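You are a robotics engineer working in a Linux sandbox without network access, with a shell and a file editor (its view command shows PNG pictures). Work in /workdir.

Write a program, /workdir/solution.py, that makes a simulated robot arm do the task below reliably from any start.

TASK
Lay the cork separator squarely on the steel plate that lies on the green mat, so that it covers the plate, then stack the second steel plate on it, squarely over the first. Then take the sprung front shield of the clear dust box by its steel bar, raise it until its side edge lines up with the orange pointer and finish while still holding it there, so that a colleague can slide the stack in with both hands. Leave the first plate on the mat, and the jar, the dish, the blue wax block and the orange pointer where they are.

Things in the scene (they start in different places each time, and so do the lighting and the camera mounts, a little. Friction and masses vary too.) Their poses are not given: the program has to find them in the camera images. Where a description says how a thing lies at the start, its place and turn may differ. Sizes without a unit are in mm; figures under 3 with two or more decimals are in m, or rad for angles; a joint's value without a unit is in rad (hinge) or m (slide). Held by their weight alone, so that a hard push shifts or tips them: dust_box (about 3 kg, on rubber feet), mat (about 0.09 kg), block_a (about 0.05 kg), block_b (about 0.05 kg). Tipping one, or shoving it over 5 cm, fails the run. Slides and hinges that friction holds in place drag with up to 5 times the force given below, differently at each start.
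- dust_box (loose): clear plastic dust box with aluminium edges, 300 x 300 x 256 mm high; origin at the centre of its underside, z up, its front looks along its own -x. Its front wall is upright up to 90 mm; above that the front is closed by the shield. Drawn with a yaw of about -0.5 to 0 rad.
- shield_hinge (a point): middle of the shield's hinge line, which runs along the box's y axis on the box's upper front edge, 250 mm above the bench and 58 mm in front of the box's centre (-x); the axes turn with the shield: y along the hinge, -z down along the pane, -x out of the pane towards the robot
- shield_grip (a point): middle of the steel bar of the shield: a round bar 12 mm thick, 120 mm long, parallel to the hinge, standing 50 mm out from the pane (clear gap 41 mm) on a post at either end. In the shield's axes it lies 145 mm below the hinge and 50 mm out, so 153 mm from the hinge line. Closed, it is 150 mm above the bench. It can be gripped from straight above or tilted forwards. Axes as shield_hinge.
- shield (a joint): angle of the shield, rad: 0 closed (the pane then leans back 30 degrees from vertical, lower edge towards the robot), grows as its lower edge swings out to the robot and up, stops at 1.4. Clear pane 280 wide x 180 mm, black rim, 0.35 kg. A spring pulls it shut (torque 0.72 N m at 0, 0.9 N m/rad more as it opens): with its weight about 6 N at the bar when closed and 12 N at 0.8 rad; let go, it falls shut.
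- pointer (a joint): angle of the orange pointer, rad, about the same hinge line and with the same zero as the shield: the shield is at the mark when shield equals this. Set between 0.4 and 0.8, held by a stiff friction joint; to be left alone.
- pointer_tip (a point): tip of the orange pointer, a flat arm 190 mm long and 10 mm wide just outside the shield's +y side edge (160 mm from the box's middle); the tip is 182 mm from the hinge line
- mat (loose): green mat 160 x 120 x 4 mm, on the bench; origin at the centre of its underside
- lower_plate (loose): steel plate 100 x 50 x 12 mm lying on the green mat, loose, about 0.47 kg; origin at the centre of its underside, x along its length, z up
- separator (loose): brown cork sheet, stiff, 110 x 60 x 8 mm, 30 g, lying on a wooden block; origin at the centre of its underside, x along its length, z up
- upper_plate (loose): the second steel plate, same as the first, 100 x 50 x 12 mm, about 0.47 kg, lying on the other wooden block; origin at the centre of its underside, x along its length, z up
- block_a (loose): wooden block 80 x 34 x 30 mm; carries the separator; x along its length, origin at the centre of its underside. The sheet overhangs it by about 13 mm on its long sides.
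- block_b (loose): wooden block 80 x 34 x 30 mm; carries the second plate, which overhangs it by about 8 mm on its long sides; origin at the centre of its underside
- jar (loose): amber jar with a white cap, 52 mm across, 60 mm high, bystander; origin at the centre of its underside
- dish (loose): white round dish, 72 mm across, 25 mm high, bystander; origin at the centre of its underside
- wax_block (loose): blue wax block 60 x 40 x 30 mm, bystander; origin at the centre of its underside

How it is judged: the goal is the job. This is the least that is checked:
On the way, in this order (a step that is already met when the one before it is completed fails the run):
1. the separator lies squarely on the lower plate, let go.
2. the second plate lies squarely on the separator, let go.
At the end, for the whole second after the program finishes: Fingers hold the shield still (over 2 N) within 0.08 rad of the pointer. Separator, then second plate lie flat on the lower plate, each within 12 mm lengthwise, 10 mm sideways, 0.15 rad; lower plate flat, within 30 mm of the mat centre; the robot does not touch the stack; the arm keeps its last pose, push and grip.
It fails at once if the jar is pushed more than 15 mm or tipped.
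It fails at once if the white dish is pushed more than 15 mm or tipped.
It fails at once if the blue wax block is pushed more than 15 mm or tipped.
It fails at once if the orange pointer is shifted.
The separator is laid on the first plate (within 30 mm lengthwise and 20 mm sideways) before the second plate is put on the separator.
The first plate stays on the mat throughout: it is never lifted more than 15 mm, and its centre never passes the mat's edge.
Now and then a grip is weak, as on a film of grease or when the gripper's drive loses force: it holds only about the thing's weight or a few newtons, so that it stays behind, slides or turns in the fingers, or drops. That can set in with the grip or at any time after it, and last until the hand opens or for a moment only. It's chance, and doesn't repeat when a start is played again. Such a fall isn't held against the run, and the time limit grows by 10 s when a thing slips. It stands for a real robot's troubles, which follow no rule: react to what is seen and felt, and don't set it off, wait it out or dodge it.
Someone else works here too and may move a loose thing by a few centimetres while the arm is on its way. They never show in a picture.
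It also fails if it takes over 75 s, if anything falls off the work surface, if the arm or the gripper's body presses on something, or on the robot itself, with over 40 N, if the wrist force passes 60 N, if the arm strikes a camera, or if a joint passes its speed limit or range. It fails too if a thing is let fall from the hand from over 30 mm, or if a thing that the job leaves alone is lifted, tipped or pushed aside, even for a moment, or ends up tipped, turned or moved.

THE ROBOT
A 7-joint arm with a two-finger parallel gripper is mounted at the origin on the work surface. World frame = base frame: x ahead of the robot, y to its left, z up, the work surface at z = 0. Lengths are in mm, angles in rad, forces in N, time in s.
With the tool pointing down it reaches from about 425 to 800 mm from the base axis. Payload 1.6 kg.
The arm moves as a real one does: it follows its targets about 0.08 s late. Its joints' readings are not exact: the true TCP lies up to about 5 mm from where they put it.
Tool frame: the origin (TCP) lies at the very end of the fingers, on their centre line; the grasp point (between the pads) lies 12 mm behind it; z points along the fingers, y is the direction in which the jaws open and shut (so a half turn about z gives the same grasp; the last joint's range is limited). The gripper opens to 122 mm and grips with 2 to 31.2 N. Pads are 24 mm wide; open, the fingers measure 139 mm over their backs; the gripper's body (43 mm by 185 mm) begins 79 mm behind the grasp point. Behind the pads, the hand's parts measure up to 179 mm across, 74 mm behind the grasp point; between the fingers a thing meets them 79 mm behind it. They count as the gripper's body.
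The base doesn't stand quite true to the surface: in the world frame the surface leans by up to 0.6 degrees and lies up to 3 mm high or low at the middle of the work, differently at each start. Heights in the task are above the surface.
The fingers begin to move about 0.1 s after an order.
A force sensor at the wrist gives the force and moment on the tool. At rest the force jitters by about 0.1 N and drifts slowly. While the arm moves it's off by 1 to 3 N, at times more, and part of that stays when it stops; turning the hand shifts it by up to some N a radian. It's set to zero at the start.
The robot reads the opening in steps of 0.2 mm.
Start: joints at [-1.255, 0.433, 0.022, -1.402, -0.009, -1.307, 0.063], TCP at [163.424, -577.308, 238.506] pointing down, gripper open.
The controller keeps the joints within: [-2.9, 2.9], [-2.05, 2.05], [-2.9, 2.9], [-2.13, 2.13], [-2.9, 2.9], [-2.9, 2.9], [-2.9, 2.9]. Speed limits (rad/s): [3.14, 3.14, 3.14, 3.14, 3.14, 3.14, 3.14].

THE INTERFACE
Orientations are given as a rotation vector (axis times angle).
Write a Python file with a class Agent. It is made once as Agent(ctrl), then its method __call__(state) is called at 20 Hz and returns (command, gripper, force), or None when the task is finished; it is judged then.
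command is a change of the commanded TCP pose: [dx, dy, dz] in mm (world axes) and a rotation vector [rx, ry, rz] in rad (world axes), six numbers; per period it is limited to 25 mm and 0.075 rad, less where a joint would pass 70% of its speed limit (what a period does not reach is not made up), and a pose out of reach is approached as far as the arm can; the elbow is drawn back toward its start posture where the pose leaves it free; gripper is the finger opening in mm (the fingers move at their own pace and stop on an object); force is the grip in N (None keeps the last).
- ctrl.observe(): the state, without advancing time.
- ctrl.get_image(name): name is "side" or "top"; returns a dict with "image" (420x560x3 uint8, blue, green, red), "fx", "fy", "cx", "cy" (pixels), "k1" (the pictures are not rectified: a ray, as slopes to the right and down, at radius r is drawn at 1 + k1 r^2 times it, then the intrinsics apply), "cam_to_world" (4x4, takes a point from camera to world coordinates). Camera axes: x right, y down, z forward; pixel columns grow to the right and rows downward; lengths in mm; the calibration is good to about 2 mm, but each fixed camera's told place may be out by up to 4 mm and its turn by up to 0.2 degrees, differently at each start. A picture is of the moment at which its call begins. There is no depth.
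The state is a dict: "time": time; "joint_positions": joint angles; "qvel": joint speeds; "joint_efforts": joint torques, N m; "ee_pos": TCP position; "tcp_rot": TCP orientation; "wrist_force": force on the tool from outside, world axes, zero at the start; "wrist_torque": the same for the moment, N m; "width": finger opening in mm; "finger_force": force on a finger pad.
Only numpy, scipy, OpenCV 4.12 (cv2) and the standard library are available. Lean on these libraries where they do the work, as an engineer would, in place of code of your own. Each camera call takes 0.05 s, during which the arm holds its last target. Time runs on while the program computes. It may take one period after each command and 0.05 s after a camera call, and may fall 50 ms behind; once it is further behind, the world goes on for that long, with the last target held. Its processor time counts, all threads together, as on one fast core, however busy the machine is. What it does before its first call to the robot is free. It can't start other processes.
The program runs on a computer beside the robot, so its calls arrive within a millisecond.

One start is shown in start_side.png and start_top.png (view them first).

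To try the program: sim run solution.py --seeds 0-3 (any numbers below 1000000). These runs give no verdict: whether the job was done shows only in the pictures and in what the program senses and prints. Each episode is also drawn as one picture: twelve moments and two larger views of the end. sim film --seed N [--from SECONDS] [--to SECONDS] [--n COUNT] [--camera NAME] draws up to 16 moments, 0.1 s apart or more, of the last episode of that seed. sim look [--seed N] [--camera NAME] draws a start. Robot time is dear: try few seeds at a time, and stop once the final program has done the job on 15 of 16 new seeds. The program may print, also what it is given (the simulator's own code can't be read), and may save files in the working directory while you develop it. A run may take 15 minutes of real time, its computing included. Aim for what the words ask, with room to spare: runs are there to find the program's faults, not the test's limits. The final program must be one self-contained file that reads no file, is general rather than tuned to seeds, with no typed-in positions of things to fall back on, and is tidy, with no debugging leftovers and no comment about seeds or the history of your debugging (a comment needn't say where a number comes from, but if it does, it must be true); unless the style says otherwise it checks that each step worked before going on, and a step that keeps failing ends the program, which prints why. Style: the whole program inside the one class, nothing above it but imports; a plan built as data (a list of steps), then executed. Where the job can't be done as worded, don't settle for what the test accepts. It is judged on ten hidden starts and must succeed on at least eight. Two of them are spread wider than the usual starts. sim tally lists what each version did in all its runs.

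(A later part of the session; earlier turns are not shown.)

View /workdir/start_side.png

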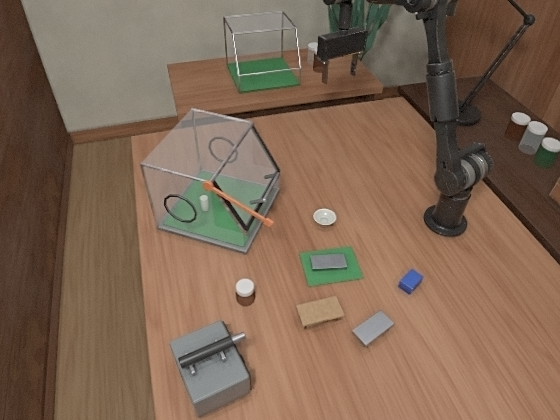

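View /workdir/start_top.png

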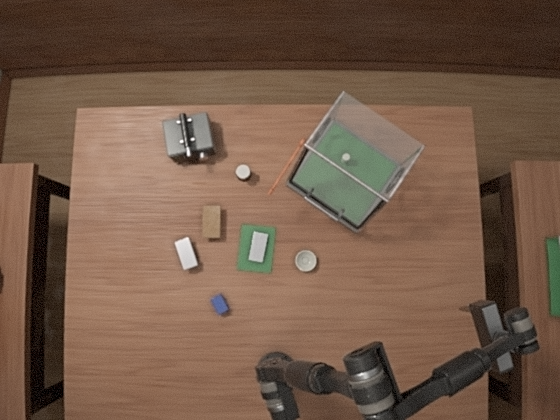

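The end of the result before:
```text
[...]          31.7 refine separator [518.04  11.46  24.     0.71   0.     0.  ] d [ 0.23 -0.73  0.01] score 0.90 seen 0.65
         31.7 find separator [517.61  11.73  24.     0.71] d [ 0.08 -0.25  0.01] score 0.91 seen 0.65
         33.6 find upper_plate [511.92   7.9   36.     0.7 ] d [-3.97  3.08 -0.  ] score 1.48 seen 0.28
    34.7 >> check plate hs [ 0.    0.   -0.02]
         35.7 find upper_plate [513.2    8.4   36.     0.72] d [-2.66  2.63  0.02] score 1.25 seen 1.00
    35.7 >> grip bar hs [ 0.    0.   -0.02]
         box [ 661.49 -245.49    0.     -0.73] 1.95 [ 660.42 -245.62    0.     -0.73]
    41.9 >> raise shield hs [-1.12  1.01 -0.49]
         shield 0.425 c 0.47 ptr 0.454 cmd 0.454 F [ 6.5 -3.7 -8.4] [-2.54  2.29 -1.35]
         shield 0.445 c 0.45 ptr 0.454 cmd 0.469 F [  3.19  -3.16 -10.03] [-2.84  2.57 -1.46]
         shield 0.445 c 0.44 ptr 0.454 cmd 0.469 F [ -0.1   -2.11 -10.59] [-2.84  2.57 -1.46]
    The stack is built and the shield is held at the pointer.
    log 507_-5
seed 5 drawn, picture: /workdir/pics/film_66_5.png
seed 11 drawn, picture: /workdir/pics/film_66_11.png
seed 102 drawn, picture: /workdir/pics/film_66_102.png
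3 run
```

```bash
cd /workdir && wc -l solution.py && sed -n 1,470p solution.py
```

```bash
cd /workdir && sed -n 471,1000p solution.py
```

```text
998 solution.py
import cv2
import numpy as np
from scipy.optimize import minimize
from scipy.spatial.transform import Rotation


class Agent:
    """Stacks cork and steel on the first plate, then holds the shield at the pointer.

    Lengths are in mm. A pose is [x, y, z, yaw, pitch, roll]; for a flat thing it is
    that of the middle of its top face, for the dust box that of its origin.
    """

    class Failure(Exception):
        """A step did not work; `resume` may name a step to go back to instead of the usual one."""

        def __init__(self, complaint, resume=None):
            super().__init__(complaint)
            self.resume = resume

    # length, width, thickness and colour class of the flat things
    SHAPES = {
        "mat": (160, 120, 4, "green"),
        "lower_plate": (100, 50, 12, "grey"),
        "separator": (110, 60, 8, "brown"),
        "upper_plate": (100, 50, 12, "grey"),
    }
    BLOCK = (80, 34, 30)
    FLOOR_HALF, FLOOR_HEIGHT = 137, 12
    HINGE = np.array([-58.0, 0.0, 250.0])
    SHIELD_LEAN = np.pi / 6
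    BAR = np.array([-50.0, 0.0, -145.0])
    # the shield's black rim as lines in its axes
    RIM = np.linspace([[0, 138, -30], [0, -138, -30], [0, -125, -180]],
                      [[0, 138, -170], [0, -138, -170], [0, 125, -180]], 24, axis=1)
    # the hand in the tool frame: centre and half sizes of its body and its wrist
    HAND = [((0, 0, -126), (22, 93, 40)), ((0, 0, -236), (25, 25, 70))]
    WRIST, SHOULDER = 306, 204  # the wrist's centre behind the TCP, the shoulder's above the base
    ALL_YAWS = np.radians(np.arange(-90, 90, 6))
    DOWN = np.array([0.0, 0.0, -1.0])
    PERIOD = 0.05
    HOVER, HIGH = 85, 310
    FULL_GRIP = 31
    GOOD_FIT, CLEAR_FIT = 0.68, 0.9
    STILL = 3.5  # a thing seen to move less than this is taken to be where it was
    ATTEMPTS = 4

    def __init__(self, ctrl):
        self.ctrl = ctrl
        self.state = None
        self.pos = self.rot = None  # where the TCP is meant to be
        self.opening, self.grip = 60, 10
        self.held = None  # name and width of what the fingers hold
        self.grasp = None  # shift along the piece, lean and spin of the hand, depth of the fingertips
        self.camera_shift = {"top": np.zeros(3), "side": np.zeros(3)}
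        self.hand_shift = np.zeros(3)  # the TCP as the cameras see it, less what the joints say
        self.poses = {}
        self.on_block = {"separator", "upper_plate"}
        self.blocks = []
        self.tall = None  # balls (x, y, z, radius) round all that the hand's body could strike
        self.bumps = []  # points where the fingers met something beside a piece
        self.side_box = None  # the box's pose as the side camera alone sees it
        self.pointer = self.bar_tilt = self.rest_force = None
        self.shield = self.shut_at = 0.0  # the hand's angle about the hinge: now, and with the shield shut
        # name, action, its arguments, and the step to go back to when it fails
        self.plan = [
            ("survey", self.survey, (), "survey"),
            ("pick separator", self.pick, ("separator",), "pick separator"),
            ("lay separator", self.place, ("separator", "lower_plate"), "check separator"),
            ("check separator", self.inspect, ("separator",), "pick separator"),
            ("pick plate", self.pick, ("upper_plate",), "pick plate"),
            ("lay plate", self.place, ("upper_plate", "separator"), "check plate"),
            ("check plate", self.inspect, ("upper_plate",), "pick plate"),
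            ("grip bar", self.grip_bar, (), "grip bar"),
            ("raise shield", self.raise_shield, (), "grip bar"),
        ]
        self.program = self.execute()

    def __call__(self, state):
        self.state = state
        return next(self.program, None)

    def execute(self):
        """Runs the plan; a failed step is cleared up and taken up again a few times."""
        self.pos, self.rot = np.array(self.state["ee_pos"], float), Rotation.from_rotvec(self.state["tcp_rot"])
        names = [step[0] for step in self.plan]
        failures = dict.fromkeys(names, 0)
        index = 0
        while index < len(self.plan):
            name, action, arguments, fallback = self.plan[index]
            try:
                yield from action(*arguments)
                index += 1
            except self.Failure as failure:
                failures[name] += 1
                print(f"{self.state['time']:.1f} s, {name}: {failure}")
                yield from self.clear_up()
                if failures[name] == self.ATTEMPTS:
                    print(f"Giving up: '{name}' failed {self.ATTEMPTS} times.")
                    return
                index = names.index(failure.resume or fallback)
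        print("The stack is built and the shield is held at the pointer.")

    def require(self, condition, complaint):
        if not condition:
            raise self.Failure(complaint)

    # ---------------------------------------------------------------- geometry

    @staticmethod
    def turn(pose):
        return Rotation.from_euler("ZYX", pose[3:])

    @staticmethod
    def flat_pose(xy, z, yaw):
        return np.array([xy[0], xy[1], z, yaw, 0.0, 0.0])

    @staticmethod
    def half_turn(angle):
        """The angle, wrapped for a thing that is the same after a half turn."""
        return (angle + np.pi / 2) % np.pi - np.pi / 2

    @staticmethod
    def corners(centre, half):
        signs = np.array(np.meshgrid([-1, 1], [-1, 1], [-1, 1])).reshape(3, -1).T
        return np.asarray(centre) + signs * half

    def offset(self, pose, reference):
        """Lengthwise, sideways and turning error of a pose against a reference."""
        along, across, _ = self.turn(reference).inv().apply(pose[:3] - reference[:3])
        return np.array([along, across, self.half_turn(pose[3] - reference[3])])

    def on_shield(self, box, angle, points):
        """World positions of points given in the axes of the shield at this angle."""
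        swung = Rotation.from_euler("y", self.SHIELD_LEAN + angle).apply(points)
        return box[:3] + self.turn(box).apply(self.HINGE + swung)

    # ------------------------------------------------------------------ images

    @staticmethod
    def project(view, points):
        ray = (points - view["origin"]) @ view["axes"]
        slope = ray[..., :2] / np.maximum(ray[..., 2:], 1.0)
        r2 = np.minimum((slope ** 2).sum(-1, keepdims=True), 2.0)
        return slope * (1 + view["k1"] * r2) * view["focal"] + view["centre"]

    def sample(self, view, layer, points):
        """Values of one of a view's layers at a 2-D array of world points."""
        pixels = self.project(view, points).astype(np.float32)
        return cv2.remap(view[layer], pixels, None, cv2.INTER_LINEAR)

    @staticmethod
    def grid(centre, z, radius, step):
        """A level square of points, x growing with the column and y with the row."""
        ticks = np.arange(-(radius // step), radius // step + 1) * step
        x, y = np.meshgrid(centre[0] + ticks, centre[1] + ticks)
        return np.dstack([x, y, np.full(x.shape, float(z))])

    def robot_solids(self):
        """Corner points of boxes that enclose the arm, the hand and the fingers."""
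        state = self.state
        tool, tcp = Rotation.from_rotvec(state["tcp_rot"]), np.asarray(state["ee_pos"])
        fingers = [((0, s * (state["width"] / 2 + 4), -45), (13, 6, 46)) for s in (-1, 1)]
        solids = [tcp + self.hand_shift + tool.apply(self.corners(*part)) for part in self.HAND + fingers]
        q = state["joint_positions"]
        forearm = Rotation.from_euler("ZYZ", q[:3]) * Rotation.from_euler("YZ", [-q[3], q[4]])
        wrist = tcp + tool.apply([0, 0, -self.WRIST])
        for part in [((0, 38, 0), (28, 66, 28)), ((0, 35, -210), (28, 30, 210))]:
            solids.append(wrist + forearm.apply(self.corners(*part)))
        return solids

    def look(self, hidden=(), show_held=False):
        """Both cameras' pictures as layers; "clear" masks the robot, its load and the given solids."""
        shots = {name: self.ctrl.get_image(name) for name in ("top", "side")}
        views = []
        for name, shot in shots.items():
            frame = np.asarray(shot["cam_to_world"], float)
            view = {"name": name, "origin": frame[:3, 3] + self.camera_shift[name], "axes": frame[:3, :3],
                    "focal": np.array([shot["fx"], shot["fy"]]), "k1": shot["k1"],
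                    "centre": np.array([shot["cx"], shot["cy"]])}
            image = cv2.GaussianBlur(shot["image"].astype(np.float32) + 8, (0, 0), 0.6)
            blue, green, red = cv2.split(cv2.log(image))
            warmth = red - blue
            hue = green - blue - 0.45 * warmth
            bench = np.median(warmth[::4, ::4][warmth[::4, ::4] > 0.2])
            greenness = green - np.maximum(red, blue)
            view["colour"] = cv2.merge([green, 1.5 * warmth, 3 * hue])
            view["green"] = np.clip((greenness - 0.03) / 0.06, 0, 1)
            view["floor"] = np.clip(greenness, -0.03, 0.2)
            neutral = np.clip((0.18 - greenness) / 0.08, 0, 1) * np.clip((warmth + 0.3) / 0.1, 0, 1)
            view["brown"] = neutral * np.clip((warmth / bench - 0.35) / 0.25, 0, 1)
            view["grey"] = neutral - view["brown"]
            view["orange"] = np.maximum(image[..., 2] - image[..., 0], 0)
            view["dark"] = -green
            view["clear"] = np.ones_like(green)
            views.append(view)
        load = [self.held_solid()] if self.held and self.held[0] != "bar" and not show_held else []
        for solid in self.robot_solids() + load + list(hidden):
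            self.hide(views, solid)
        return views

    def hide(self, views, solid):
        """Masks out a convex solid, given by its corners, with a small margin."""
        for view in views:
            hull = cv2.convexHull(np.rint(self.project(view, solid)).astype(np.int32))
            cv2.fillConvexPoly(view["clear"], hull, 0)
            cv2.polylines(view["clear"], [hull], True, 0, 3)

    # -------------------------------------------------------------- flat things

    def candidates(self, views, name, centre, z, radius, count, yaws):
        """The best few level poses near a centre, by edge strength and colour inside."""
        length, width, _, colour = self.SHAPES[name]
        step = 3
        points = self.grid(centre, z, radius + length * 0.6, step)
        size = len(points)
        layers = []
        for view in views:
            clear = self.sample(view, "clear", points)
            image = self.sample(view, "colour", points)
            slopes = [cv2.Sobel(image, -1, *axis, scale=0.25) * clear[..., None] for axis in ((1, 0), (0, 1))]
            layers.append((slopes, clear, clear * self.sample(view, colour, points)))
        seen, matching = (sum(layer[i] for layer in layers) for i in (1, 2))
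        a, b = round(length / 2 / step), round(width / 2 / step)
        stroke = min(round(0.9 * width / step) | 1, 25)
        ends = [(s * a, t * (b - stroke // 2 - 1)) for s in (-1, 1) for t in (-0.5, 0.5)]
        sides = [(t * (a - stroke // 2 - 1), s * b) for s in (-1, 1) for t in (-1, 0, 1)]
        best, best_yaw = np.zeros((2, size, size), np.float32)
        for yaw in np.degrees(yaws):
            warp = cv2.getRotationMatrix2D((size // 2, size // 2), yaw, 1)
            cos, sin = float(np.cos(np.radians(yaw))), float(np.sin(np.radians(yaw)))

            def aligned(image, kernel):
                return cv2.blur(cv2.warpAffine(image, warp, (size, size)), kernel)

            score, weight = np.zeros((2, size, size), np.float32)
            for u, v, kernel, places in ((cos, sin, (1, stroke), ends), (-sin, cos, (stroke, 1), sides)):
                strength, sight = 0, aligned(seen, kernel)
                for (gx, gy), _, _ in layers:
                    edge = aligned(cv2.addWeighted(gx, u, gy, v, 0), kernel)
                    strength += cv2.log(1 + cv2.transform(edge * edge, np.full((1, 3), 400.0)))
                for dx, dy in places:
                    score += np.roll(strength, (-round(dy), -round(dx)), (0, 1))
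                    weight += np.roll(sight, (-round(dy), -round(dx)), (0, 1))
            score /= weight + 3
            inside = (2 * a - 3, 2 * b - 3)
            score *= (aligned(matching, inside) / (aligned(seen, inside) + 0.02)) ** 2
            score = cv2.warpAffine(score, warp, (size, size), flags=cv2.WARP_INVERSE_MAP)
            best_yaw[score > best] = np.radians(yaw)
            np.maximum(best, score, out=best)
        best[np.linalg.norm(points[..., :2] - centre[:2], axis=-1) > radius] = 0
        found = []
        for _ in range(count):
            row, column = np.unravel_index(best.argmax(), best.shape)
            found.append(self.flat_pose(points[row, column], z, best_yaw[row, column]))
            cv2.circle(best, (int(column), int(row)), 4, 0, -1)
        return found

    def refine(self, views, name, start, free=(0, 1, 3)):
        """Fits the top face's outline to the pictures; returns pose, score, share seen."""
        length, width, _, colour = self.SHAPES[name]
        strokes = []
        for normal, reach, span in (((1, 0), length, width), ((0, 1), width, length)):
            normal = np.array([*normal, 0.0])
            count = round(span / 17)
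            along = np.linspace(3 - span / 2, span / 2 - 3, 4 * count)[:, None] * np.cross(normal, [0, 0, 1])
            for side in (-1, 1):
                strokes.append([along + side * normal * (reach / 2 + d) for d in (-8, -2.5, 2.5)])
        outline = np.concatenate(strokes, axis=1)

        def placed(pose):
            return outline @ self.turn(pose).as_matrix().T + pose[:3]

        def grouped(view, layer, points):
            values = self.sample(view, layer, points)
            return values.reshape(3, outline.shape[1] // 4, 4, -1).mean(axis=2)

        visible = [grouped(view, "clear", placed(start)).min(axis=(0, 2)) > 0.7 for view in views]
        total = sum(v.sum() for v in visible)
        if total < 4:
            return start, 0.0, 0.0
        scale = np.array([3, 3, 5, 0.06, 0.15, 0.15])[list(free)]

        def pose_of(x):
            pose = start.copy()
            pose[list(free)] += x * scale
            return pose

        def cost(x):
            points, score = placed(pose_of(x)), 0.0
            for view, keep in zip(views, visible):
                deep, inner, outer = grouped(view, "colour", points)[:, keep]
                edge = np.linalg.norm(outer - inner, axis=1)
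                uneven = np.linalg.norm(inner - deep, axis=1)
                score += (np.log1p(edge / 0.08) - 0.6 * np.log1p(uneven / 0.08)).sum()
            return -score / total

        simplex = np.vstack([np.zeros(len(free)), np.eye(len(free))]) - 0.3
        fit = minimize(cost, simplex[0], method="Nelder-Mead",
                       options={"initial_simplex": simplex, "xatol": 0.05, "fatol": 0.01, "maxfev": 50 * len(free)})
        pose = pose_of(fit.x)
        match = sum(grouped(view, colour, placed(pose))[0, keep].sum() for view, keep in zip(views, visible))
        return pose, -fit.fun * (match / total) ** 2, np.any(visible, axis=0).mean()

    def find(self, views, name, centre, z, radius, count=2, yaw=None):
        """The best pose of a flat thing at a known height, with its score and share seen."""
        yaws, free = (self.ALL_YAWS, (0, 1, 3)) if yaw is None else ([yaw], (0, 1))
        starts = self.candidates(views, name, centre, z, radius, count, yaws)
        fits = [self.refine(views, name, start, free) for start in starts]
        return max(fits, key=lambda fit: fit[1] * np.sqrt(fit[2]))

    def green_patches(self, view, bridge):
        """Centre, area and yaw of the green patches on the bench, joined over gaps of `bridge` mm."""
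        step = 4
        points = self.grid((600, 0), 8, 700, step)
        mask = self.sample(view, "green", points) * self.sample(view, "clear", points) > 0.5
        mask &= np.linalg.norm(points, axis=-1) < 1050
        mask = cv2.morphologyEx(np.uint8(mask), cv2.MORPH_CLOSE, np.ones((bridge // step + 1,) * 2, np.uint8))
        patches = []
        for contour in cv2.findContours(mask, cv2.RETR_EXTERNAL, cv2.CHAIN_APPROX_SIMPLE)[0]:
            middle, (a, b), angle = cv2.minAreaRect(contour)
            patches.append((points[0, 0, :2] + step * np.array(middle), a * b * step ** 2, np.radians(angle)))
        return patches

    # ----------------------------------------------------------------- dust box

    def ridge(self, view, layer, box, angle, lines, flank):
        """Mean contrast of lines, given in the shield's axes, to the pixels `flank` beside them."""
        pixels = self.project(view, self.on_shield(box, angle, lines.reshape(-1, 3))).reshape(len(lines), -1, 2)
        normal = (pixels[:, -1:] - pixels[:, :1])[..., ::-1] * [1, -1]
        normal *= flank / np.linalg.norm(normal, axis=-1, keepdims=True)
        pixels = np.array([pixels - normal, pixels, pixels + normal], np.float32).reshape(3, -1, 2)
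        left, middle, right = cv2.remap(view[layer], pixels, None, cv2.INTER_LINEAR)
        keep = cv2.remap(view["clear"], pixels, None, cv2.INTER_LINEAR).min(axis=0) > 0.7
        return (keep * (middle - (left + right) / 2)).sum() / max(keep.sum(), 0.4 * keep.size)

    def fit_box(self, views, start, rim_weight):
        """Fits the box's green floor and, with this weight, the rim of its shut shield."""
        along = np.linspace(-0.9, 0.9, 24) * self.FLOOR_HALF
        quarter_turns = Rotation.from_euler("z", np.arange(4)[:, None] * np.pi / 2).as_matrix()
        outline = np.array([np.concatenate(
            np.c_[np.full(24, self.FLOOR_HALF + d), along, np.full(24, self.FLOOR_HEIGHT)] @ quarter_turns)
            for d in (-5, 5)])

        def pose_of(x):
            return self.flat_pose(x, 0, x[2] / self.FLOOR_HALF)

        def cost(x):
            box, score = pose_of(x), 0.0
            points = outline @ self.turn(box).as_matrix().T + box[:3]
            for view in views:
                inner, outer = self.sample(view, "floor", points)
                keep = self.sample(view, "clear", points).min(axis=0) > 0.7
                score += 10 * (keep * (inner - outer)).sum() / max(keep.sum(), 0.4 * keep.size)
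                if rim_weight:
                    score += rim_weight * self.ridge(view, "dark", box, 0, self.RIM, 3)
            return -score / len(views)

        x = np.array([start[0], start[1], start[3] * self.FLOOR_HALF])
        fit = minimize(cost, x, method="Nelder-Mead",
                       options={"initial_simplex": x + 6 * np.eye(4, 3, -1), "xatol": 0.2, "fatol": 0.005})
        return pose_of(fit.x), -fit.fun

    def fit_pointer(self, view, box):
        """The pointer's angle and its contrast; the line may pass a little beside the hinge."""
        def cost(x):
            line = np.linspace([x[1], 160, -10], [x[1], 160, -180], 40)
            return -self.ridge(view, "orange", box, x[0] / 100, line[None], 5)

        x = np.array(min(((a, 0.0) for a in np.arange(20, 100, 3.0)), key=cost))
        fit = minimize(cost, x, method="Nelder-Mead",
                       options={"initial_simplex": x + 2 * np.eye(3, 2, -1), "xatol": 0.1, "fatol": 0.05})
        return fit.x[0] / 100, -fit.fun

    def fit_shield(self, view, box):
        """The shield's angle and the contrast of its rim."""
        angles = np.arange(-0.06, 1.1, 0.005)
        contrast = [self.ridge(view, "dark", box, angle, self.RIM, 3) for angle in angles]
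        return angles[np.argmax(contrast)], max(contrast)

    def find_box(self, views):
        """The box's pose and a score; the shield's rim tells which side is the front."""
        self.hide(views, self.solid("mat"))
        patches = self.green_patches(views[0], 16)
        self.require(patches, "cannot see the dust box")
        middle, _, yaw = max(patches, key=lambda patch: patch[1])
        floor, _ = self.fit_box(views, self.flat_pose(middle, 0, yaw), 0)
        bearing = np.arctan2(floor[1], floor[0])
        yaws = bearing + self.half_turn(floor[3] + np.array([0, np.pi / 2]) - bearing)
        return max((self.fit_box(views, self.flat_pose(floor, 0, yaw), 2) for yaw in yaws), key=lambda fit: fit[1])

    # ------------------------------------------------------------------ motion

    def send(self, pos, rot, trim=0):
        """One period's command; `trim` moves the arm without changing where it is meant to be."""
        command = np.r_[pos - self.pos, (rot * self.rot.inv()).as_rotvec()] + trim
        self.pos, self.rot = np.array(pos), rot
        yield command, self.opening, self.grip
        if self.held and self.state["width"] < self.held[1] - 5:
            name, self.held = self.held[0], None
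            raise self.Failure(f"the {name} slipped out of the fingers")

    def wait(self, seconds):
        for _ in range(round(seconds / self.PERIOD)):
            yield from self.send(self.pos, self.rot)

    def mean_force(self):
        readings = []
        for _ in range(3):
            yield from self.wait(self.PERIOD)
            readings.append(self.state["wrist_force"])
        return np.mean(readings, axis=0)

    def ease(self, seconds):
        """Shares of the way, period by period, of a minimum-jerk move."""
        count = int(np.ceil(seconds / self.PERIOD))
        t = np.arange(1, count + 1) / count
        return t ** 3 * (10 - 15 * t + 6 * t ** 2)

    @staticmethod
    def between(start, goal, shares):
        """Tool poses from start to goal on a path that swings round the base."""
        ends = np.array([[np.hypot(*pos[:2]), np.arctan2(pos[1], pos[0]), pos[2]] for pos, _ in (start, goal)])
        radius, bearing, z = (ends[0] + np.outer(shares, ends[1] - ends[0])).T
        turns = Rotation.from_rotvec(np.outer(shares, (goal[1] * start[1].inv()).as_rotvec())) * start[1]
        return zip(np.c_[radius * np.cos(bearing), radius * np.sin(bearing), z], turns)

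    def move(self, pos, rot=None, limit=10):
        """A smooth move that fails when the wrist force suddenly changes by `limit` newtons."""
        rot = self.rot if rot is None else rot
        path = np.array([p for p, _ in self.between((self.pos, self.rot), (pos, rot), np.linspace(0, 1, 9))])
        distance = 8 * np.linalg.norm(np.diff(path, axis=0), axis=1).max()
        twist = (rot * self.rot.inv()).as_rotvec()
        swing = np.arctan2(pos[1], pos[0]) - np.arctan2(self.pos[1], self.pos[0])
        seconds = max(distance / 255, np.sqrt(distance / (95 if self.held else 200)), np.linalg.norm(twist) / 0.7,
                      abs(swing) / 0.9, abs(swing - twist[2]) / 0.9, 0.2)
        forces = [np.array(self.state["wrist_force"])] * 10
        for pose in self.between((self.pos, self.rot), (pos, rot), self.ease(seconds)):
            yield from self.send(*pose)
            forces.append(np.array(self.state["wrist_force"]))
            if np.linalg.norm(forces[-1] - forces[-10]) > limit:
                yield from self.send(self.state["ee_pos"], self.rot)
                raise self.Failure("the hand ran into something")

    def rest(self, seconds):
        """Waits, at most this long, for the springy arm to stop swaying."""
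        track = []
        for _ in range(round(seconds / self.PERIOD)):
            yield from self.wait(self.PERIOD)
            track.append(self.state["ee_pos"])
            if len(track) >= 5 and np.linalg.norm(np.ptp(track[-5:], axis=0)) < 1:
                break
        return np.mean(track[-max(5, len(track) - 4):], axis=0)

    def settle(self, tolerance=2.5):
        """Lets the arm come to rest and trims away what it stays short of its target."""
        for _ in range(3):
            error = self.pos - (yield from self.rest(1.1))
            twist = (self.rot * Rotation.from_rotvec(self.state["tcp_rot"]).inv()).as_rotvec()
            if np.linalg.norm(error) < tolerance and np.linalg.norm(twist) < 0.025:
                return
            for share in np.diff(self.ease(0.4), prepend=0):
                yield from self.send(self.pos, self.rot, 0.7 * share * np.r_[np.clip(error, -30, 30), twist])

    def touch(self, direction, end, force=3.0):
        """Creeps on until the wrist feels `force` (True) or the TCP has come level with `end` (False)."""
        before = yield from self.mean_force()
        start, lag = self.pos, self.pos - self.state["ee_pos"]
        while (self.pos - lag - end) @ direction < 12:
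            left = (end - self.state["ee_pos"]) @ direction
```

```text
            if left < 2.6:
                break
            speed = min(np.interp(left, [14, 34], [20, 50]), 20 + 4 * np.linalg.norm(self.pos - start))
            yield from self.send(self.pos + speed * self.PERIOD * direction, self.rot)
            if (before - self.state["wrist_force"]) @ direction > force:
                overshoot = (self.pos - lag - self.state["ee_pos"]) @ direction
                yield from self.send(self.pos - overshoot * direction, self.rot)
                return True
        yield from self.wait(0.15)
        return False

    def lift_off(self, direction, distance=12):
        """Backs away from a touch, and waits until the sticking joints have really followed."""
        contact = np.array(self.state["ee_pos"])
        yield from self.move(self.pos + distance * direction, limit=np.inf)
        for _ in range(20):
            if (self.state["ee_pos"] - contact) @ direction > 5:
                return
            yield from self.wait(self.PERIOD)

    def fingers(self, opening, grip=None):
        """Opens or shuts the fingers and waits until they stand still."""
        self.opening, self.grip = opening, grip or self.grip
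        yield from self.wait(0.2)
        for _ in range(30):
            width = self.state["width"]
            yield from self.wait(self.PERIOD)
            if abs(self.state["width"] - width) < 0.3:
                return

    def clearance(self, poses):
        """The least gap between the hand, at these tool poses, and the tall things; negative if they overlap."""
        points, radii = self.tall[:, :3] - self.hand_shift, self.tall[:, 3]
        span = self.held[1] if self.held else 60
        centres, halves = np.array(self.HAND + [((0, 0, -43), (12, span / 2 + 22, 43))]).transpose(1, 0, 2)
        least = np.inf
        for pos, rot in poses:
            outside = np.abs(((points - pos) @ rot.as_matrix())[:, None] - centres) - halves
            gaps = (np.linalg.norm(np.maximum(outside, 0), axis=-1) + np.minimum(outside.max(axis=-1), 0)).min(axis=1)
            if self.held:
                gaps = np.minimum(gaps, np.maximum(np.hypot(*(points - pos).T[:2]) - 75, np.abs(points - pos)[:, 2] - 12))
            least = min(least, (gaps - radii).min())
        return least

    def reach_margin(self, pos, rot):
        """How far the wrist is inside the range of distances from the shoulder that the elbow allows."""
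        distance = np.linalg.norm(pos + rot.apply([0, 0, -self.WRIST]) - [0, 0, self.SHOULDER])
        return min(distance - 446, 885 - distance)

    def travel(self, pos, rot):
        """Goes to a tool pose by the simplest route that keeps clear of the tall things."""
        start, goal = (self.pos, self.rot), (pos, rot)
        detours = self.turn(self.poses["box"]).apply([[-30, 80, 0], [-80, 80, 0], [-100, 20, 0], [20, 100, 0]])

        def up(pose):
            return np.r_[pose[0][:2], self.HIGH], pose[1]

        def gap(route):
            legs = zip([start] + route, route + [goal])
            way = min(self.clearance(self.between(a, b, np.linspace(0, 1, 25))) for a, b in legs)
            return min([way] + [30 + self.reach_margin(*pose) for pose in route])

        ins, outs = ([(pose[0] + detour, pose[1]) for detour in detours] for pose in (goal, start))
        routes = ([[], [up(goal)], [up(start)]] + [[pose] for pose in ins + outs] + [[up(start), up(goal)]]
                  + [[pose, up(pose), up(goal)] for pose in outs] + [[up(start), up(pose), pose] for pose in ins])
        wanted = min(32, self.clearance([start, goal]) - 1)
        route = next((route for route in routes if gap(route) >= wanted), None)
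        for pose in (max(routes, key=gap) if route is None else route) + [goal]:
            yield from self.move(*pose)
            if np.linalg.norm(self.pos - self.state["ee_pos"]) > 13:
                yield from self.settle(4)

    def withdrawn(self, pos, rot, height):
        """A tool pose drawn back along the fingers to this height."""
        axis = rot.apply([0, 0, 1.0])
        return pos + axis * (height - pos[2]) / axis[2], rot

    def set_down(self):
        """Lowers the held piece until it rests, and lets it turn flat between eased fingers."""
        rests = yield from self.touch(self.DOWN, np.r_[self.pos[:2], -12])
        self.require(rests, "nothing to rest the piece on")
        self.grip = 8
        yield from self.touch(self.DOWN, self.pos + 14 * self.DOWN, 6)

    def clear_up(self):
        """After a failure: sets down what is still held, lets go and backs off."""
        try:
            if self.held:
                yield from self.swing_shield(self.shut_at) if self.held[0] == "bar" else self.set_down()
        except self.Failure as failure:
            print(f"While clearing up: {failure}")
        self.held = None
        if self.opening == 0:
            yield from self.fingers(min(max(self.state["width"] + 16, 24), 122))
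        if self.pos[2] < self.HOVER:
            yield from self.move(*self.withdrawn(self.pos, self.rot, self.HOVER), limit=np.inf)

    # ---------------------------------------------------------------- stacking

    def survey(self):
        """Finds everything, and shifts the two cameras so that they agree about the mat."""
        yield from self.wait(self.PERIOD)
        views = self.look()
        patches = self.green_patches(views[0], 0)
        self.require(patches, "cannot see the mat")
        middle, _, _ = min(patches, key=lambda patch: abs(np.log((patch[1] + 1) / np.prod(self.SHAPES["mat"][:2]))))
        top, score, _ = self.find(views[:1], "mat", middle, 4, 40, 1)
        self.require(score > 0.3, "cannot find the mat")
        side, _, _ = self.find(views[1:], "mat", top, 4, 20, 1, yaw=top[3])
        for view, pose in zip(views, (top, side)):
            shift = np.clip((top[:3] + side[:3]) / 2 - pose[:3], -8, 8)
            view["origin"] += shift
            self.camera_shift[view["name"]] += shift
        self.poses["mat"] = (top + side) / 2
        for name, base, radius in (("lower_plate", 4, 55), ("separator", self.BLOCK[2], 520),
                                   ("upper_plate", self.BLOCK[2], 520)):
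            pose, score, _ = self.find(views, name, self.poses["mat"], base + self.SHAPES[name][2], radius, 4)
            self.require(score > self.GOOD_FIT, f"cannot find the {name}")
            self.poses[name] = pose
            self.hide(views, self.solid(name))
        self.blocks = [self.flat_pose(self.poses[name], self.BLOCK[2], self.poses[name][3]) for name in self.on_block]
        self.measure_box(views)

    def find_bulky(self, views):
        """Balls (x, y, z, radius) round large grey things besides the box, carved from both views."""
        standing, balls = np.uint8(1), []
        for z in (40, 70, 100, 130):
            points = self.grid(self.poses["mat"], z, 600, 8)
            for view in views:
                standing = standing & (self.sample(view, "grey", points) * self.sample(view, "clear", points) > 0.5)
            standing = cv2.morphologyEx(standing, cv2.MORPH_OPEN, np.ones((7, 7), np.uint8))
            balls.append(points[::2, ::2][standing[::2, ::2] > 0])
        balls = np.vstack(balls)
        balls = balls[np.linalg.norm(balls[:, :2] - self.poses["box"][:2], axis=1) > 300]
        return np.c_[balls, np.full(len(balls), 15)]

    def solid(self, name):
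        length, width, thickness, _ = self.SHAPES[name]
        pose = self.poses[name]
        half = np.array([length, width, thickness]) / 2
        return pose[:3] + self.turn(pose).apply(self.corners((0, 0, -half[2]), half))

    def facing(self, pose, yaw):
        """The pose, or the same after a half turn, whichever heads nearer to `yaw`."""
        sign = np.sign(np.cos(pose[3] - yaw))
        return np.r_[pose[:3], yaw + self.half_turn(pose[3] - yaw), sign * pose[4:]]

    def tool_pose(self, pose, grasp):
        """Where the joints must put the tool to have this grasp of a piece at this pose."""
        shift, lean, spin, depth = grasp
        turn = self.turn(pose)
        pos = pose[:3] + turn.apply([shift, 0, 12 * abs(np.sin(lean)) - depth]) - self.hand_shift
        return pos, turn * Rotation.from_euler("ZYX", [spin, lean, np.pi])

    def hover_pose(self, pose, grasp, height=HOVER):
        return self.withdrawn(*self.tool_pose(self.flat_pose(pose, pose[2], pose[3]), grasp), height)

    def goal(self, name):
        """The pose that a piece has in the finished stack."""
        lower = self.facing(self.poses["lower_plate"], np.arctan2(*self.poses["lower_plate"][1::-1]) / 2)
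        rise = self.SHAPES["separator"][2] + (self.SHAPES[name][2] if name == "upper_plate" else 0)
        return self.flat_pose(lower, lower[2] + rise, lower[3])

    def choose_grasp(self, name, pose, obstacles):
        """Shift, lean and spin of the plainest grasp within reach, with room for fingers and hand."""
        length, width, _, _ = self.SHAPES[name]
        goal = self.goal(name)

        def shortfall(grasp):
            ends = [self.tool_pose(end, (*grasp, 8)) for end in (pose, goal)]
            gap = self.clearance(ends + [self.withdrawn(*end, height) for end in ends for height in (60, self.HOVER)])
            reach = min(self.reach_margin(*end) for end in ends)
            pos, rot = ends[0]
            beside = np.abs(rot.inv().apply((obstacles - pos - self.hand_shift) * [1, 1, 0])[:, :2])
            edge = (length if grasp[2] else width) / 2
            room = np.max(np.abs(beside - [0, edge + 13]) - [12, 10], axis=1).min(initial=np.inf)
            return max(22 - gap, -3 * reach, 5 * (4 - room), 0)

        def awkwardness(grasp):
            return 0.1 * abs(grasp[0]) + 12 * abs(grasp[1]) + (length - 96 if grasp[2] else 0)

        quarter = np.copysign(np.pi / 2, np.arctan2(pose[1], pose[0]) - (pose[3] + goal[3]) / 2)
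        far = 24 if name == "separator" else 14
        options = [(shift, lean / 10, spin) for lean in range(-6, 7)
                   for shift, spin in ((0, 0), (far / 2, 0), (-far / 2, 0), (far, 0), (-far, 0), (0, quarter))]
        best, least = None, np.inf
        for grasp in sorted(options, key=awkwardness):
            if awkwardness(grasp) >= least:
                break
            cost = awkwardness(grasp) + shortfall(grasp)
            if cost < least:
                best, least = grasp, cost
        return best

    def footprint(self, pose, length, width):
        """Points that fill a rectangle at this pose."""
        square = self.grid((0, 0), 0, 0.5, 0.0625).reshape(-1, 3)
        return pose[:3] + self.turn(pose).apply(square * [length, width, 0])

    def obstacles_near(self, name, views):
        """Points of everything round a piece that stands higher than its underside."""
        pose = self.poses[name]
        others = {"lower_plate", "separator", "upper_plate"} - {name}
        for piece in others | {name}:
            self.hide(views, self.solid(piece))
        points = self.grid(pose, 30, 110, 4)
        clear, brown, green = (self.sample(views[0], layer, points) for layer in ("clear", "brown", "green"))
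        strange = cv2.morphologyEx(np.uint8((clear > 0.9) & (brown + green < 0.4)), cv2.MORPH_OPEN, np.ones((3, 3)))
        known = np.vstack([self.footprint(block, *self.BLOCK[:2]) for block in self.blocks]
                          + [self.footprint(self.poses[piece], *self.SHAPES[piece][:2]) for piece in others])
        return np.vstack([points[strange > 0], known[known[:, 2] > pose[2] - self.SHAPES[name][2] + 7], *self.bumps])

    def resight(self, name):
        """Looks for a thing at and round its last place; returns how far it has moved, or None."""
        known = self.poses[name]
        views = self.look([self.solid("upper_plate")] if name == "lower_plate" else [])
        pose, score, _ = self.refine(views, name, known)
        if score < self.CLEAR_FIT and not known[4:].any():
            elsewhere, other_score, _ = self.find(views, name, known, known[2], 90, 5)
            if other_score > 1.1 * score:
                pose, score = elsewhere, other_score
        if score < self.GOOD_FIT:
            return None
        moved = np.linalg.norm(self.offset(pose, known) * [1, 1, 40])
        if moved > self.STILL:
            self.poses[name] = pose
        return moved

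    def approach(self, name, hover):
        """Goes to the pose that `hover` gives over a thing, following the thing if it has moved.

        Returns whether the thing was seen there.
        """
        for _ in range(self.ATTEMPTS):
            yield from self.travel(*hover())
            moved = self.resight(name)
            if moved is None:
                yield from self.step_back()
                if self.resight(name) is None:
                    return False
                yield from self.travel(*hover())
                return True
            if moved < self.STILL:
                return True
            print(f"{self.state['time']:.1f} s: taking fresh aim at the {name}")
        return False

    def step_back(self):
        """Takes the hand up to where the side camera sees all that lies under it."""
        yield from self.travel(*self.withdrawn(self.pos, self.rot, 220))
        yield from self.wait(0.1)

    def stand_aside(self, name, swing):
        """Takes the arm high and near the base, swung by this angle from the way to a thing."""
        bearing = np.arctan2(self.poses[name][1], self.poses[name][0]) + swing
        yield from self.travel(np.array([400 * np.cos(bearing), 400 * np.sin(bearing), self.HIGH]),
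                               Rotation.from_euler("ZX", [0, np.pi]))

    def locate(self, name, views):
        """Searches the bench for a piece that may lie anyhow; returns whether it was found."""
        centre = (self.poses[name] + self.poses["mat"]) / 2
        radius = np.linalg.norm(self.poses[name][:2] - centre[:2]) + 170
        fits = [self.refine(views, name, start, (0, 1, 2, 3)) for z in (12, 26, 40)
                for start in self.candidates(views, name, centre, z, radius, 3, self.ALL_YAWS)]
        fits = [fit for fit in fits
                if name == "separator" or np.linalg.norm(fit[0][:3] - self.poses["lower_plate"][:3]) > 10]
        if not fits:
            return False
        level, score, _ = max(fits, key=lambda fit: fit[1] * np.sqrt(fit[2]))
        tilted, tilted_score, _ = self.refine(views, name, level, range(6))
        if tilted_score < self.GOOD_FIT:
            return False
        is_tilted = tilted_score > 1.03 * score and np.abs(tilted[4:]).max() > 0.08
        self.poses[name] = tilted if is_tilted else level
        return True

    def take_stock(self, name):
        """Finds a stray piece with the arm out of the way; returns the obstacles round it.

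        A falling plate may have knocked the separator, which then has to be laid again first.
        """
        yield from self.stand_aside("mat", -0.45)
        views = self.look()
        found = self.locate(name, views)
        if name == "upper_plate" and not (found and self.poses[name][2] > self.goal(name)[2] - 6
                                          and np.linalg.norm(self.poses[name][:2] - self.goal(name)[:2]) < 70):
            goal = self.goal("separator")
            self.hide(views, self.solid(name))
            self.poses["separator"], score, _ = self.find(views, "separator", goal, goal[2], 30)
            if score < self.GOOD_FIT or not self.lies_squarely("separator"):
                raise self.Failure("the separator has been knocked", resume="pick separator")
        self.require(found, f"cannot find the {name}")
        return self.obstacles_near(name, views)

    def pick(self, name):
        """Feels for the top of a piece, grips it and lifts it."""
        length, width, thickness, _ = self.SHAPES[name]
        on_block = name in self.on_block
        self.on_block.discard(name)
        self.opening = 24
        obstacles = np.empty((0, 3)) if on_block else (yield from self.take_stock(name))

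        def aim():
            pose = self.facing(self.poses[name], self.goal(name)[3])
            return pose, self.choose_grasp(name, pose, obstacles)

        def hover():
            pose, grasp = aim()
            return self.hover_pose(pose, (*grasp, 0))

        self.require((yield from self.approach(name, hover)), f"cannot see the {name}")
        pose, grasp = aim()
        span = length if grasp[2] else width
        down = self.turn(pose).apply(self.DOWN)
        yield from self.move(*self.tool_pose(pose, (*grasp, -13)), limit=8)
        yield from self.settle()
        self.require((yield from self.touch(down, self.pos + 26 * down)), f"felt no {name}")
        height_error = (self.state["ee_pos"] - self.tool_pose(pose, (*grasp, 0))[0]) @ down / down[2]
        if on_block:
            self.hand_shift[2] -= height_error
        else:
            pose[2] += height_error
        yield from self.lift_off(-down, 12 if on_block else 30)
        yield from self.fingers(min(span + 28, 122))
        moved = self.resight(name)
        self.require(moved is None or moved < 12, f"the {name} has moved")
        pose = self.facing(np.r_[self.poses[name][:2], pose[2], self.poses[name][3:]], pose[3])
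        top, rot = self.tool_pose(pose, (*grasp, 0))
        yield from self.move(top - (10 if on_block else 27) * down, rot, limit=8)
        yield from self.rest(0.5)
        depth = thickness - 2
        if name == "separator" and pose[2] > self.BLOCK[2]:  # it overhangs whatever it is laid on
            depth = thickness + 10 * abs(np.sin(grasp[1]))
        yield from self.touch(down, top + depth * down)
        depth = (self.state["ee_pos"] - top) @ down
        if depth < 3.5:
            self.bumps += list(top + self.hand_shift + rot.apply(self.corners(0, [12, span / 2 + 15, 0])))
            raise self.Failure(f"the fingers do not get down beside the {name}")
        yield from self.fingers(0, self.FULL_GRIP)
        self.require(abs(self.state["width"] - span) < 4, f"the fingers did not shut on the {name}")
        self.bumps = []
        self.held, self.grasp = (name, span), np.array([*grasp, depth])
        yield from self.move(*self.hover_pose(pose, self.grasp), limit=25)

    def held_solid(self):
        length, width, thickness, _ = self.SHAPES[self.held[0]]
        shift, lean, spin, depth = self.grasp
        turn = self.rot * Rotation.from_euler("ZYX", [spin, lean, np.pi]).inv()
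        corners = self.corners((-shift, 0, depth - thickness / 2), np.array([length, width, thickness]) / 2)
        return self.state["ee_pos"] + self.hand_shift + turn.apply(corners)

    def place(self, name, support):
        """Sets the held piece down by touch, squares it up by eye and lets go."""
        before = self.poses[support]
        in_sight = yield from self.approach(support, lambda: self.hover_pose(self.goal(name), self.grasp))
        if in_sight and not self.lies_squarely(support):
            yield from self.step_back()
            self.follow_stack(support, before)
        if not (in_sight and self.lies_squarely(support)):
            yield from self.put_aside(name)
            raise self.Failure(f"the {support} is not where it belongs", resume="pick separator")
        if self.pos[2] > self.HOVER + 1:
            yield from self.travel(*self.hover_pose(self.goal(name), self.grasp))
        goal = self.goal(name)
        pos, rot = self.tool_pose(goal, self.grasp)
        yield from self.move(pos - 9 * self.DOWN, rot, limit=8)
        for corrections_left in (2, 1, 0):
            yield from self.settle()
            rests = yield from self.touch(self.DOWN, pos + 10 * self.DOWN)
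            self.require(rests, f"the {name} found nothing to rest on")
            pose, score, seen = self.find(self.look(show_held=True), name, goal, goal[2], 20, yaw=goal[3])
            along, across, _ = self.offset(pose, goal)
            if score < self.GOOD_FIT or seen < 0.33 or np.hypot(along / 4.5, across / 3.3) < 1 or not corrections_left:
                break
            self.grasp[0] -= along
            self.hand_shift += self.turn(goal).apply([0, np.clip(across, -12, 12), 0])
            yield from self.lift_off(-self.DOWN)
            yield from self.move(np.r_[self.tool_pose(goal, self.grasp)[0][:2], self.pos[2]])
        span, self.held, self.poses[name] = self.held[1], None, goal
        yield from self.fingers(span + 18)
        yield from self.move(*self.hover_pose(goal, self.grasp), limit=25)

    def put_aside(self, name):
        """Takes the held piece over the nearest bare patch of bench beside the mat."""
        step = 4
        points = self.grid(self.poses["mat"], 0, 330, step)
        bare = np.zeros(points.shape[:2], bool)
        clutter = np.zeros(points.shape[:2], bool)
        for view in self.look():
            clear = self.sample(view, "clear", points) > 0.9
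            bare |= clear
            clutter |= clear & (cv2.blur(self.sample(view, "brown", points), (3, 3)) < 0.3)
        for place in self.blocks + [self.poses["separator"]]:
            clutter |= np.linalg.norm(points[..., :2] - place[:2], axis=-1) < 60
        room = step * cv2.distanceTransform((bare & ~clutter).astype(np.uint8), cv2.DIST_L2, 3)
        reach = np.linalg.norm(points, axis=-1)
        usable = points[(room > 70) & (reach > 440) & (reach < 720)]
        for spot in sorted(usable, key=lambda spot: np.linalg.norm(spot[:2] - self.pos[:2]))[::10]:
            pose = self.flat_pose(spot, self.SHAPES[name][2], self.goal(name)[3])
            if self.clearance([self.hover_pose(pose, self.grasp), self.tool_pose(pose, self.grasp)]) > 40:
                self.poses[name] = pose
                yield from self.travel(*self.hover_pose(pose, self.grasp))
                yield from self.move(*self.hover_pose(pose, self.grasp, 20), limit=8)
                return
        raise self.Failure(f"no room to put the {name} aside")

    def lies_squarely(self, name):
        return (np.abs(self.offset(self.poses[name], self.poses["lower_plate"])) < [8, 6.5, 0.1]).all()

    def follow_stack(self, name, before):
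        """If the top piece has moved and left bare mat behind, the lower plate has gone with it."""
        lower, top = self.poses["lower_plate"], self.facing(self.poses[name], before[3])
        points = self.footprint(lower, 92, 42)[None]
        views = self.look([self.solid(name)])
        greenness = np.concatenate([self.sample(view, "floor", points)[self.sample(view, "clear", points) > 0.9]
                                    for view in views])
        if greenness.size > 20 and np.median(greenness) > 0.13:
            lower[[0, 1, 3]] += (top - before)[[0, 1, 3]]

    def inspect(self, name):
        """Checks that a piece lies squarely in the stack, and that the lower plate is still under it."""
        yield from self.step_back()
        goal, views = self.goal(name), self.look()
        was_laid = self.lies_squarely(name)
        pose, score, _ = self.find(views, name, goal, goal[2], 60, 3)
        self.require(score > self.GOOD_FIT, f"cannot see the {name} on the stack")
        self.poses[name] = pose
        if name == "separator":
            self.hide(views, self.solid("separator"))
            self.hide(views, self.solid("upper_plate"))
            lower, score, seen = self.find(views, "lower_plate", goal, self.poses["lower_plate"][2], 45)
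            if score > self.CLEAR_FIT and seen > 0.2 and np.linalg.norm(lower[:2] - goal[:2]) < 50:
                self.poses["lower_plate"] = lower
                raise self.Failure("the lower plate is not covered")
        if was_laid and not self.lies_squarely(name):
            self.follow_stack(name, goal)
        self.require(self.lies_squarely(name), f"the {name} does not lie squarely")

    # ------------------------------------------------------------------ shield

    def measure_box(self, views):
        """Finds the box and the pointer's angle, and how far the hand can tilt at the bar."""
        box, score = self.find_box(views)
        self.require(score > 1, "cannot find the dust box")
        self.side_box, _ = self.fit_box(views[1:], box, 2)
        angle, contrast = self.fit_pointer(views[1], self.side_box)
        self.require(contrast > 10, "cannot find the pointer")
        self.poses["box"], self.pointer = box, angle
        self.tall = np.vstack([self.box_points(), self.find_bulky(views)])
        for self.bar_tilt in (0.3, 0.25, 0.2, 0.15):
            if self.reach_margin(*self.bar_pose(0)) > 3:
                break

    def box_points(self):
        """Balls (x, y, z, radius) that cover the pointer, the bar, and the front and top of the box."""
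        box = self.poses["box"]
        pointer = self.on_shield(box, self.pointer, np.linspace([0, 160, 5], [0, 160, -185], 20))
        bar = self.on_shield(box, 0, self.BAR + np.linspace([0, -60, 0], [0, 60, 0], 7))
        profile = np.vstack([np.linspace(a, b, 8) for a, b in (
            ((-150, 0, 10), (-150, 0, 90)), ((-150, 0, 90), self.HINGE), (self.HINGE, (150, 0, 250)))])
        shell = box[:3] + self.turn(box).apply(np.vstack([profile + [0, y, 0] for y in range(-150, 151, 30)]))
        return np.vstack([np.c_[points, np.full(len(points), radius)]
                          for points, radius in ((pointer, 10), (bar, 6), (shell, 4))])

    def bar_pose(self, angle, back_off=0):
        """The tool pose that holds the bar of the shield at this angle, turning with it."""
        box = self.poses["box"]
        rot = self.turn(box) * Rotation.from_euler("YZX", [angle - self.bar_tilt, np.pi / 2, np.pi])
        return self.on_shield(box, angle, self.BAR) - self.hand_shift + rot.apply([0, 0, 15 - back_off]), rot

    def give_way(self, axis, rest_force, threshold):
        """Lets the hand yield along an axis to the force beyond a threshold."""
        force = (self.state["wrist_force"] - rest_force) @ axis
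        self.hand_shift -= axis * np.clip(0.08 * (force - np.clip(force, -threshold, threshold)), -1, 1)

    def grip_bar(self):
        """Comes at the bar from above, looks again, and shuts the fingers round it gently."""
        self.opening = 44
        for _ in range(self.ATTEMPTS):
            yield from self.travel(*self.bar_pose(0, 90))
            known = self.poses["box"]
            box, score = self.fit_box(self.look(), known, 2)
            if score > 1 and (np.abs(self.offset(box, known)) < [5, 5, 0.04]).all():
                break
            print(f"{self.state['time']:.1f} s: the dust box is not where it was")
            yield from self.stand_aside("box", 0.6)
            self.measure_box(self.look())
        yield from self.move(*self.bar_pose(0, 30), limit=8)
        yield from self.settle()
        blocked = yield from self.touch(self.rot.apply([0, 0, 1.0]), self.bar_pose(0)[0], 4)
        self.require(not blocked, "the fingers do not get round the bar")
        self.rest_force = yield from self.mean_force()
        self.grip = 8
        for opening in np.r_[np.linspace(44, 0, 14), np.zeros(6)]:
            self.opening = opening
            self.give_way(self.rot.apply([0, 1.0, 0]), self.rest_force, 1)
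            yield from self.send(*self.bar_pose(0))
        yield from self.fingers(0, self.FULL_GRIP)
        self.require(abs(self.state["width"] - 12) < 3, "the fingers did not shut on the bar")
        self.held, self.shield, self.shut_at = ("bar", 12), 0.0, 0.0

    def swing_shield(self, angle):
        """Takes the bar round the hinge, yielding to any pull along the radius."""
        start, box = self.shield, self.poses["box"]
        for share in self.ease(0.4 + 3 * abs(angle - start)):
            self.shield = start + share * (angle - start)
            hinge, bar = self.on_shield(box, self.shield, [np.zeros(3), self.BAR])
            self.give_way((bar - hinge) / np.linalg.norm(bar - hinge), self.rest_force, 4)
            yield from self.send(*self.bar_pose(self.shield))
            self.require(np.linalg.norm(self.state["wrist_force"] - self.rest_force) < 35, "the shield is stuck")

    def raise_shield(self):
        """Raises the shield until it is seen twice running to stand at the pointer."""
        yield from self.swing_shield(self.pointer)
        previous = np.inf
        for _ in range(8):
            yield from self.wait(0.5)
            angle, contrast = self.fit_shield(self.look()[1], self.side_box)
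            self.require(contrast > 0.15, "cannot see the shield")
            self.shut_at = max(self.shield - angle, 0)
            self.require(self.state["finger_force"] > self.FULL_GRIP / 2, "the grip on the bar is weak")
            self.require(self.shut_at < 0.1, "the bar slides in the fingers")
            if abs(angle - self.pointer) > 0.025:
                yield from self.swing_shield(self.shield + 0.5 * (self.pointer - angle))
            elif abs(angle - previous) < 0.012:
                return
            previous = angle
        raise self.Failure("the shield does not stay at the pointer")
```

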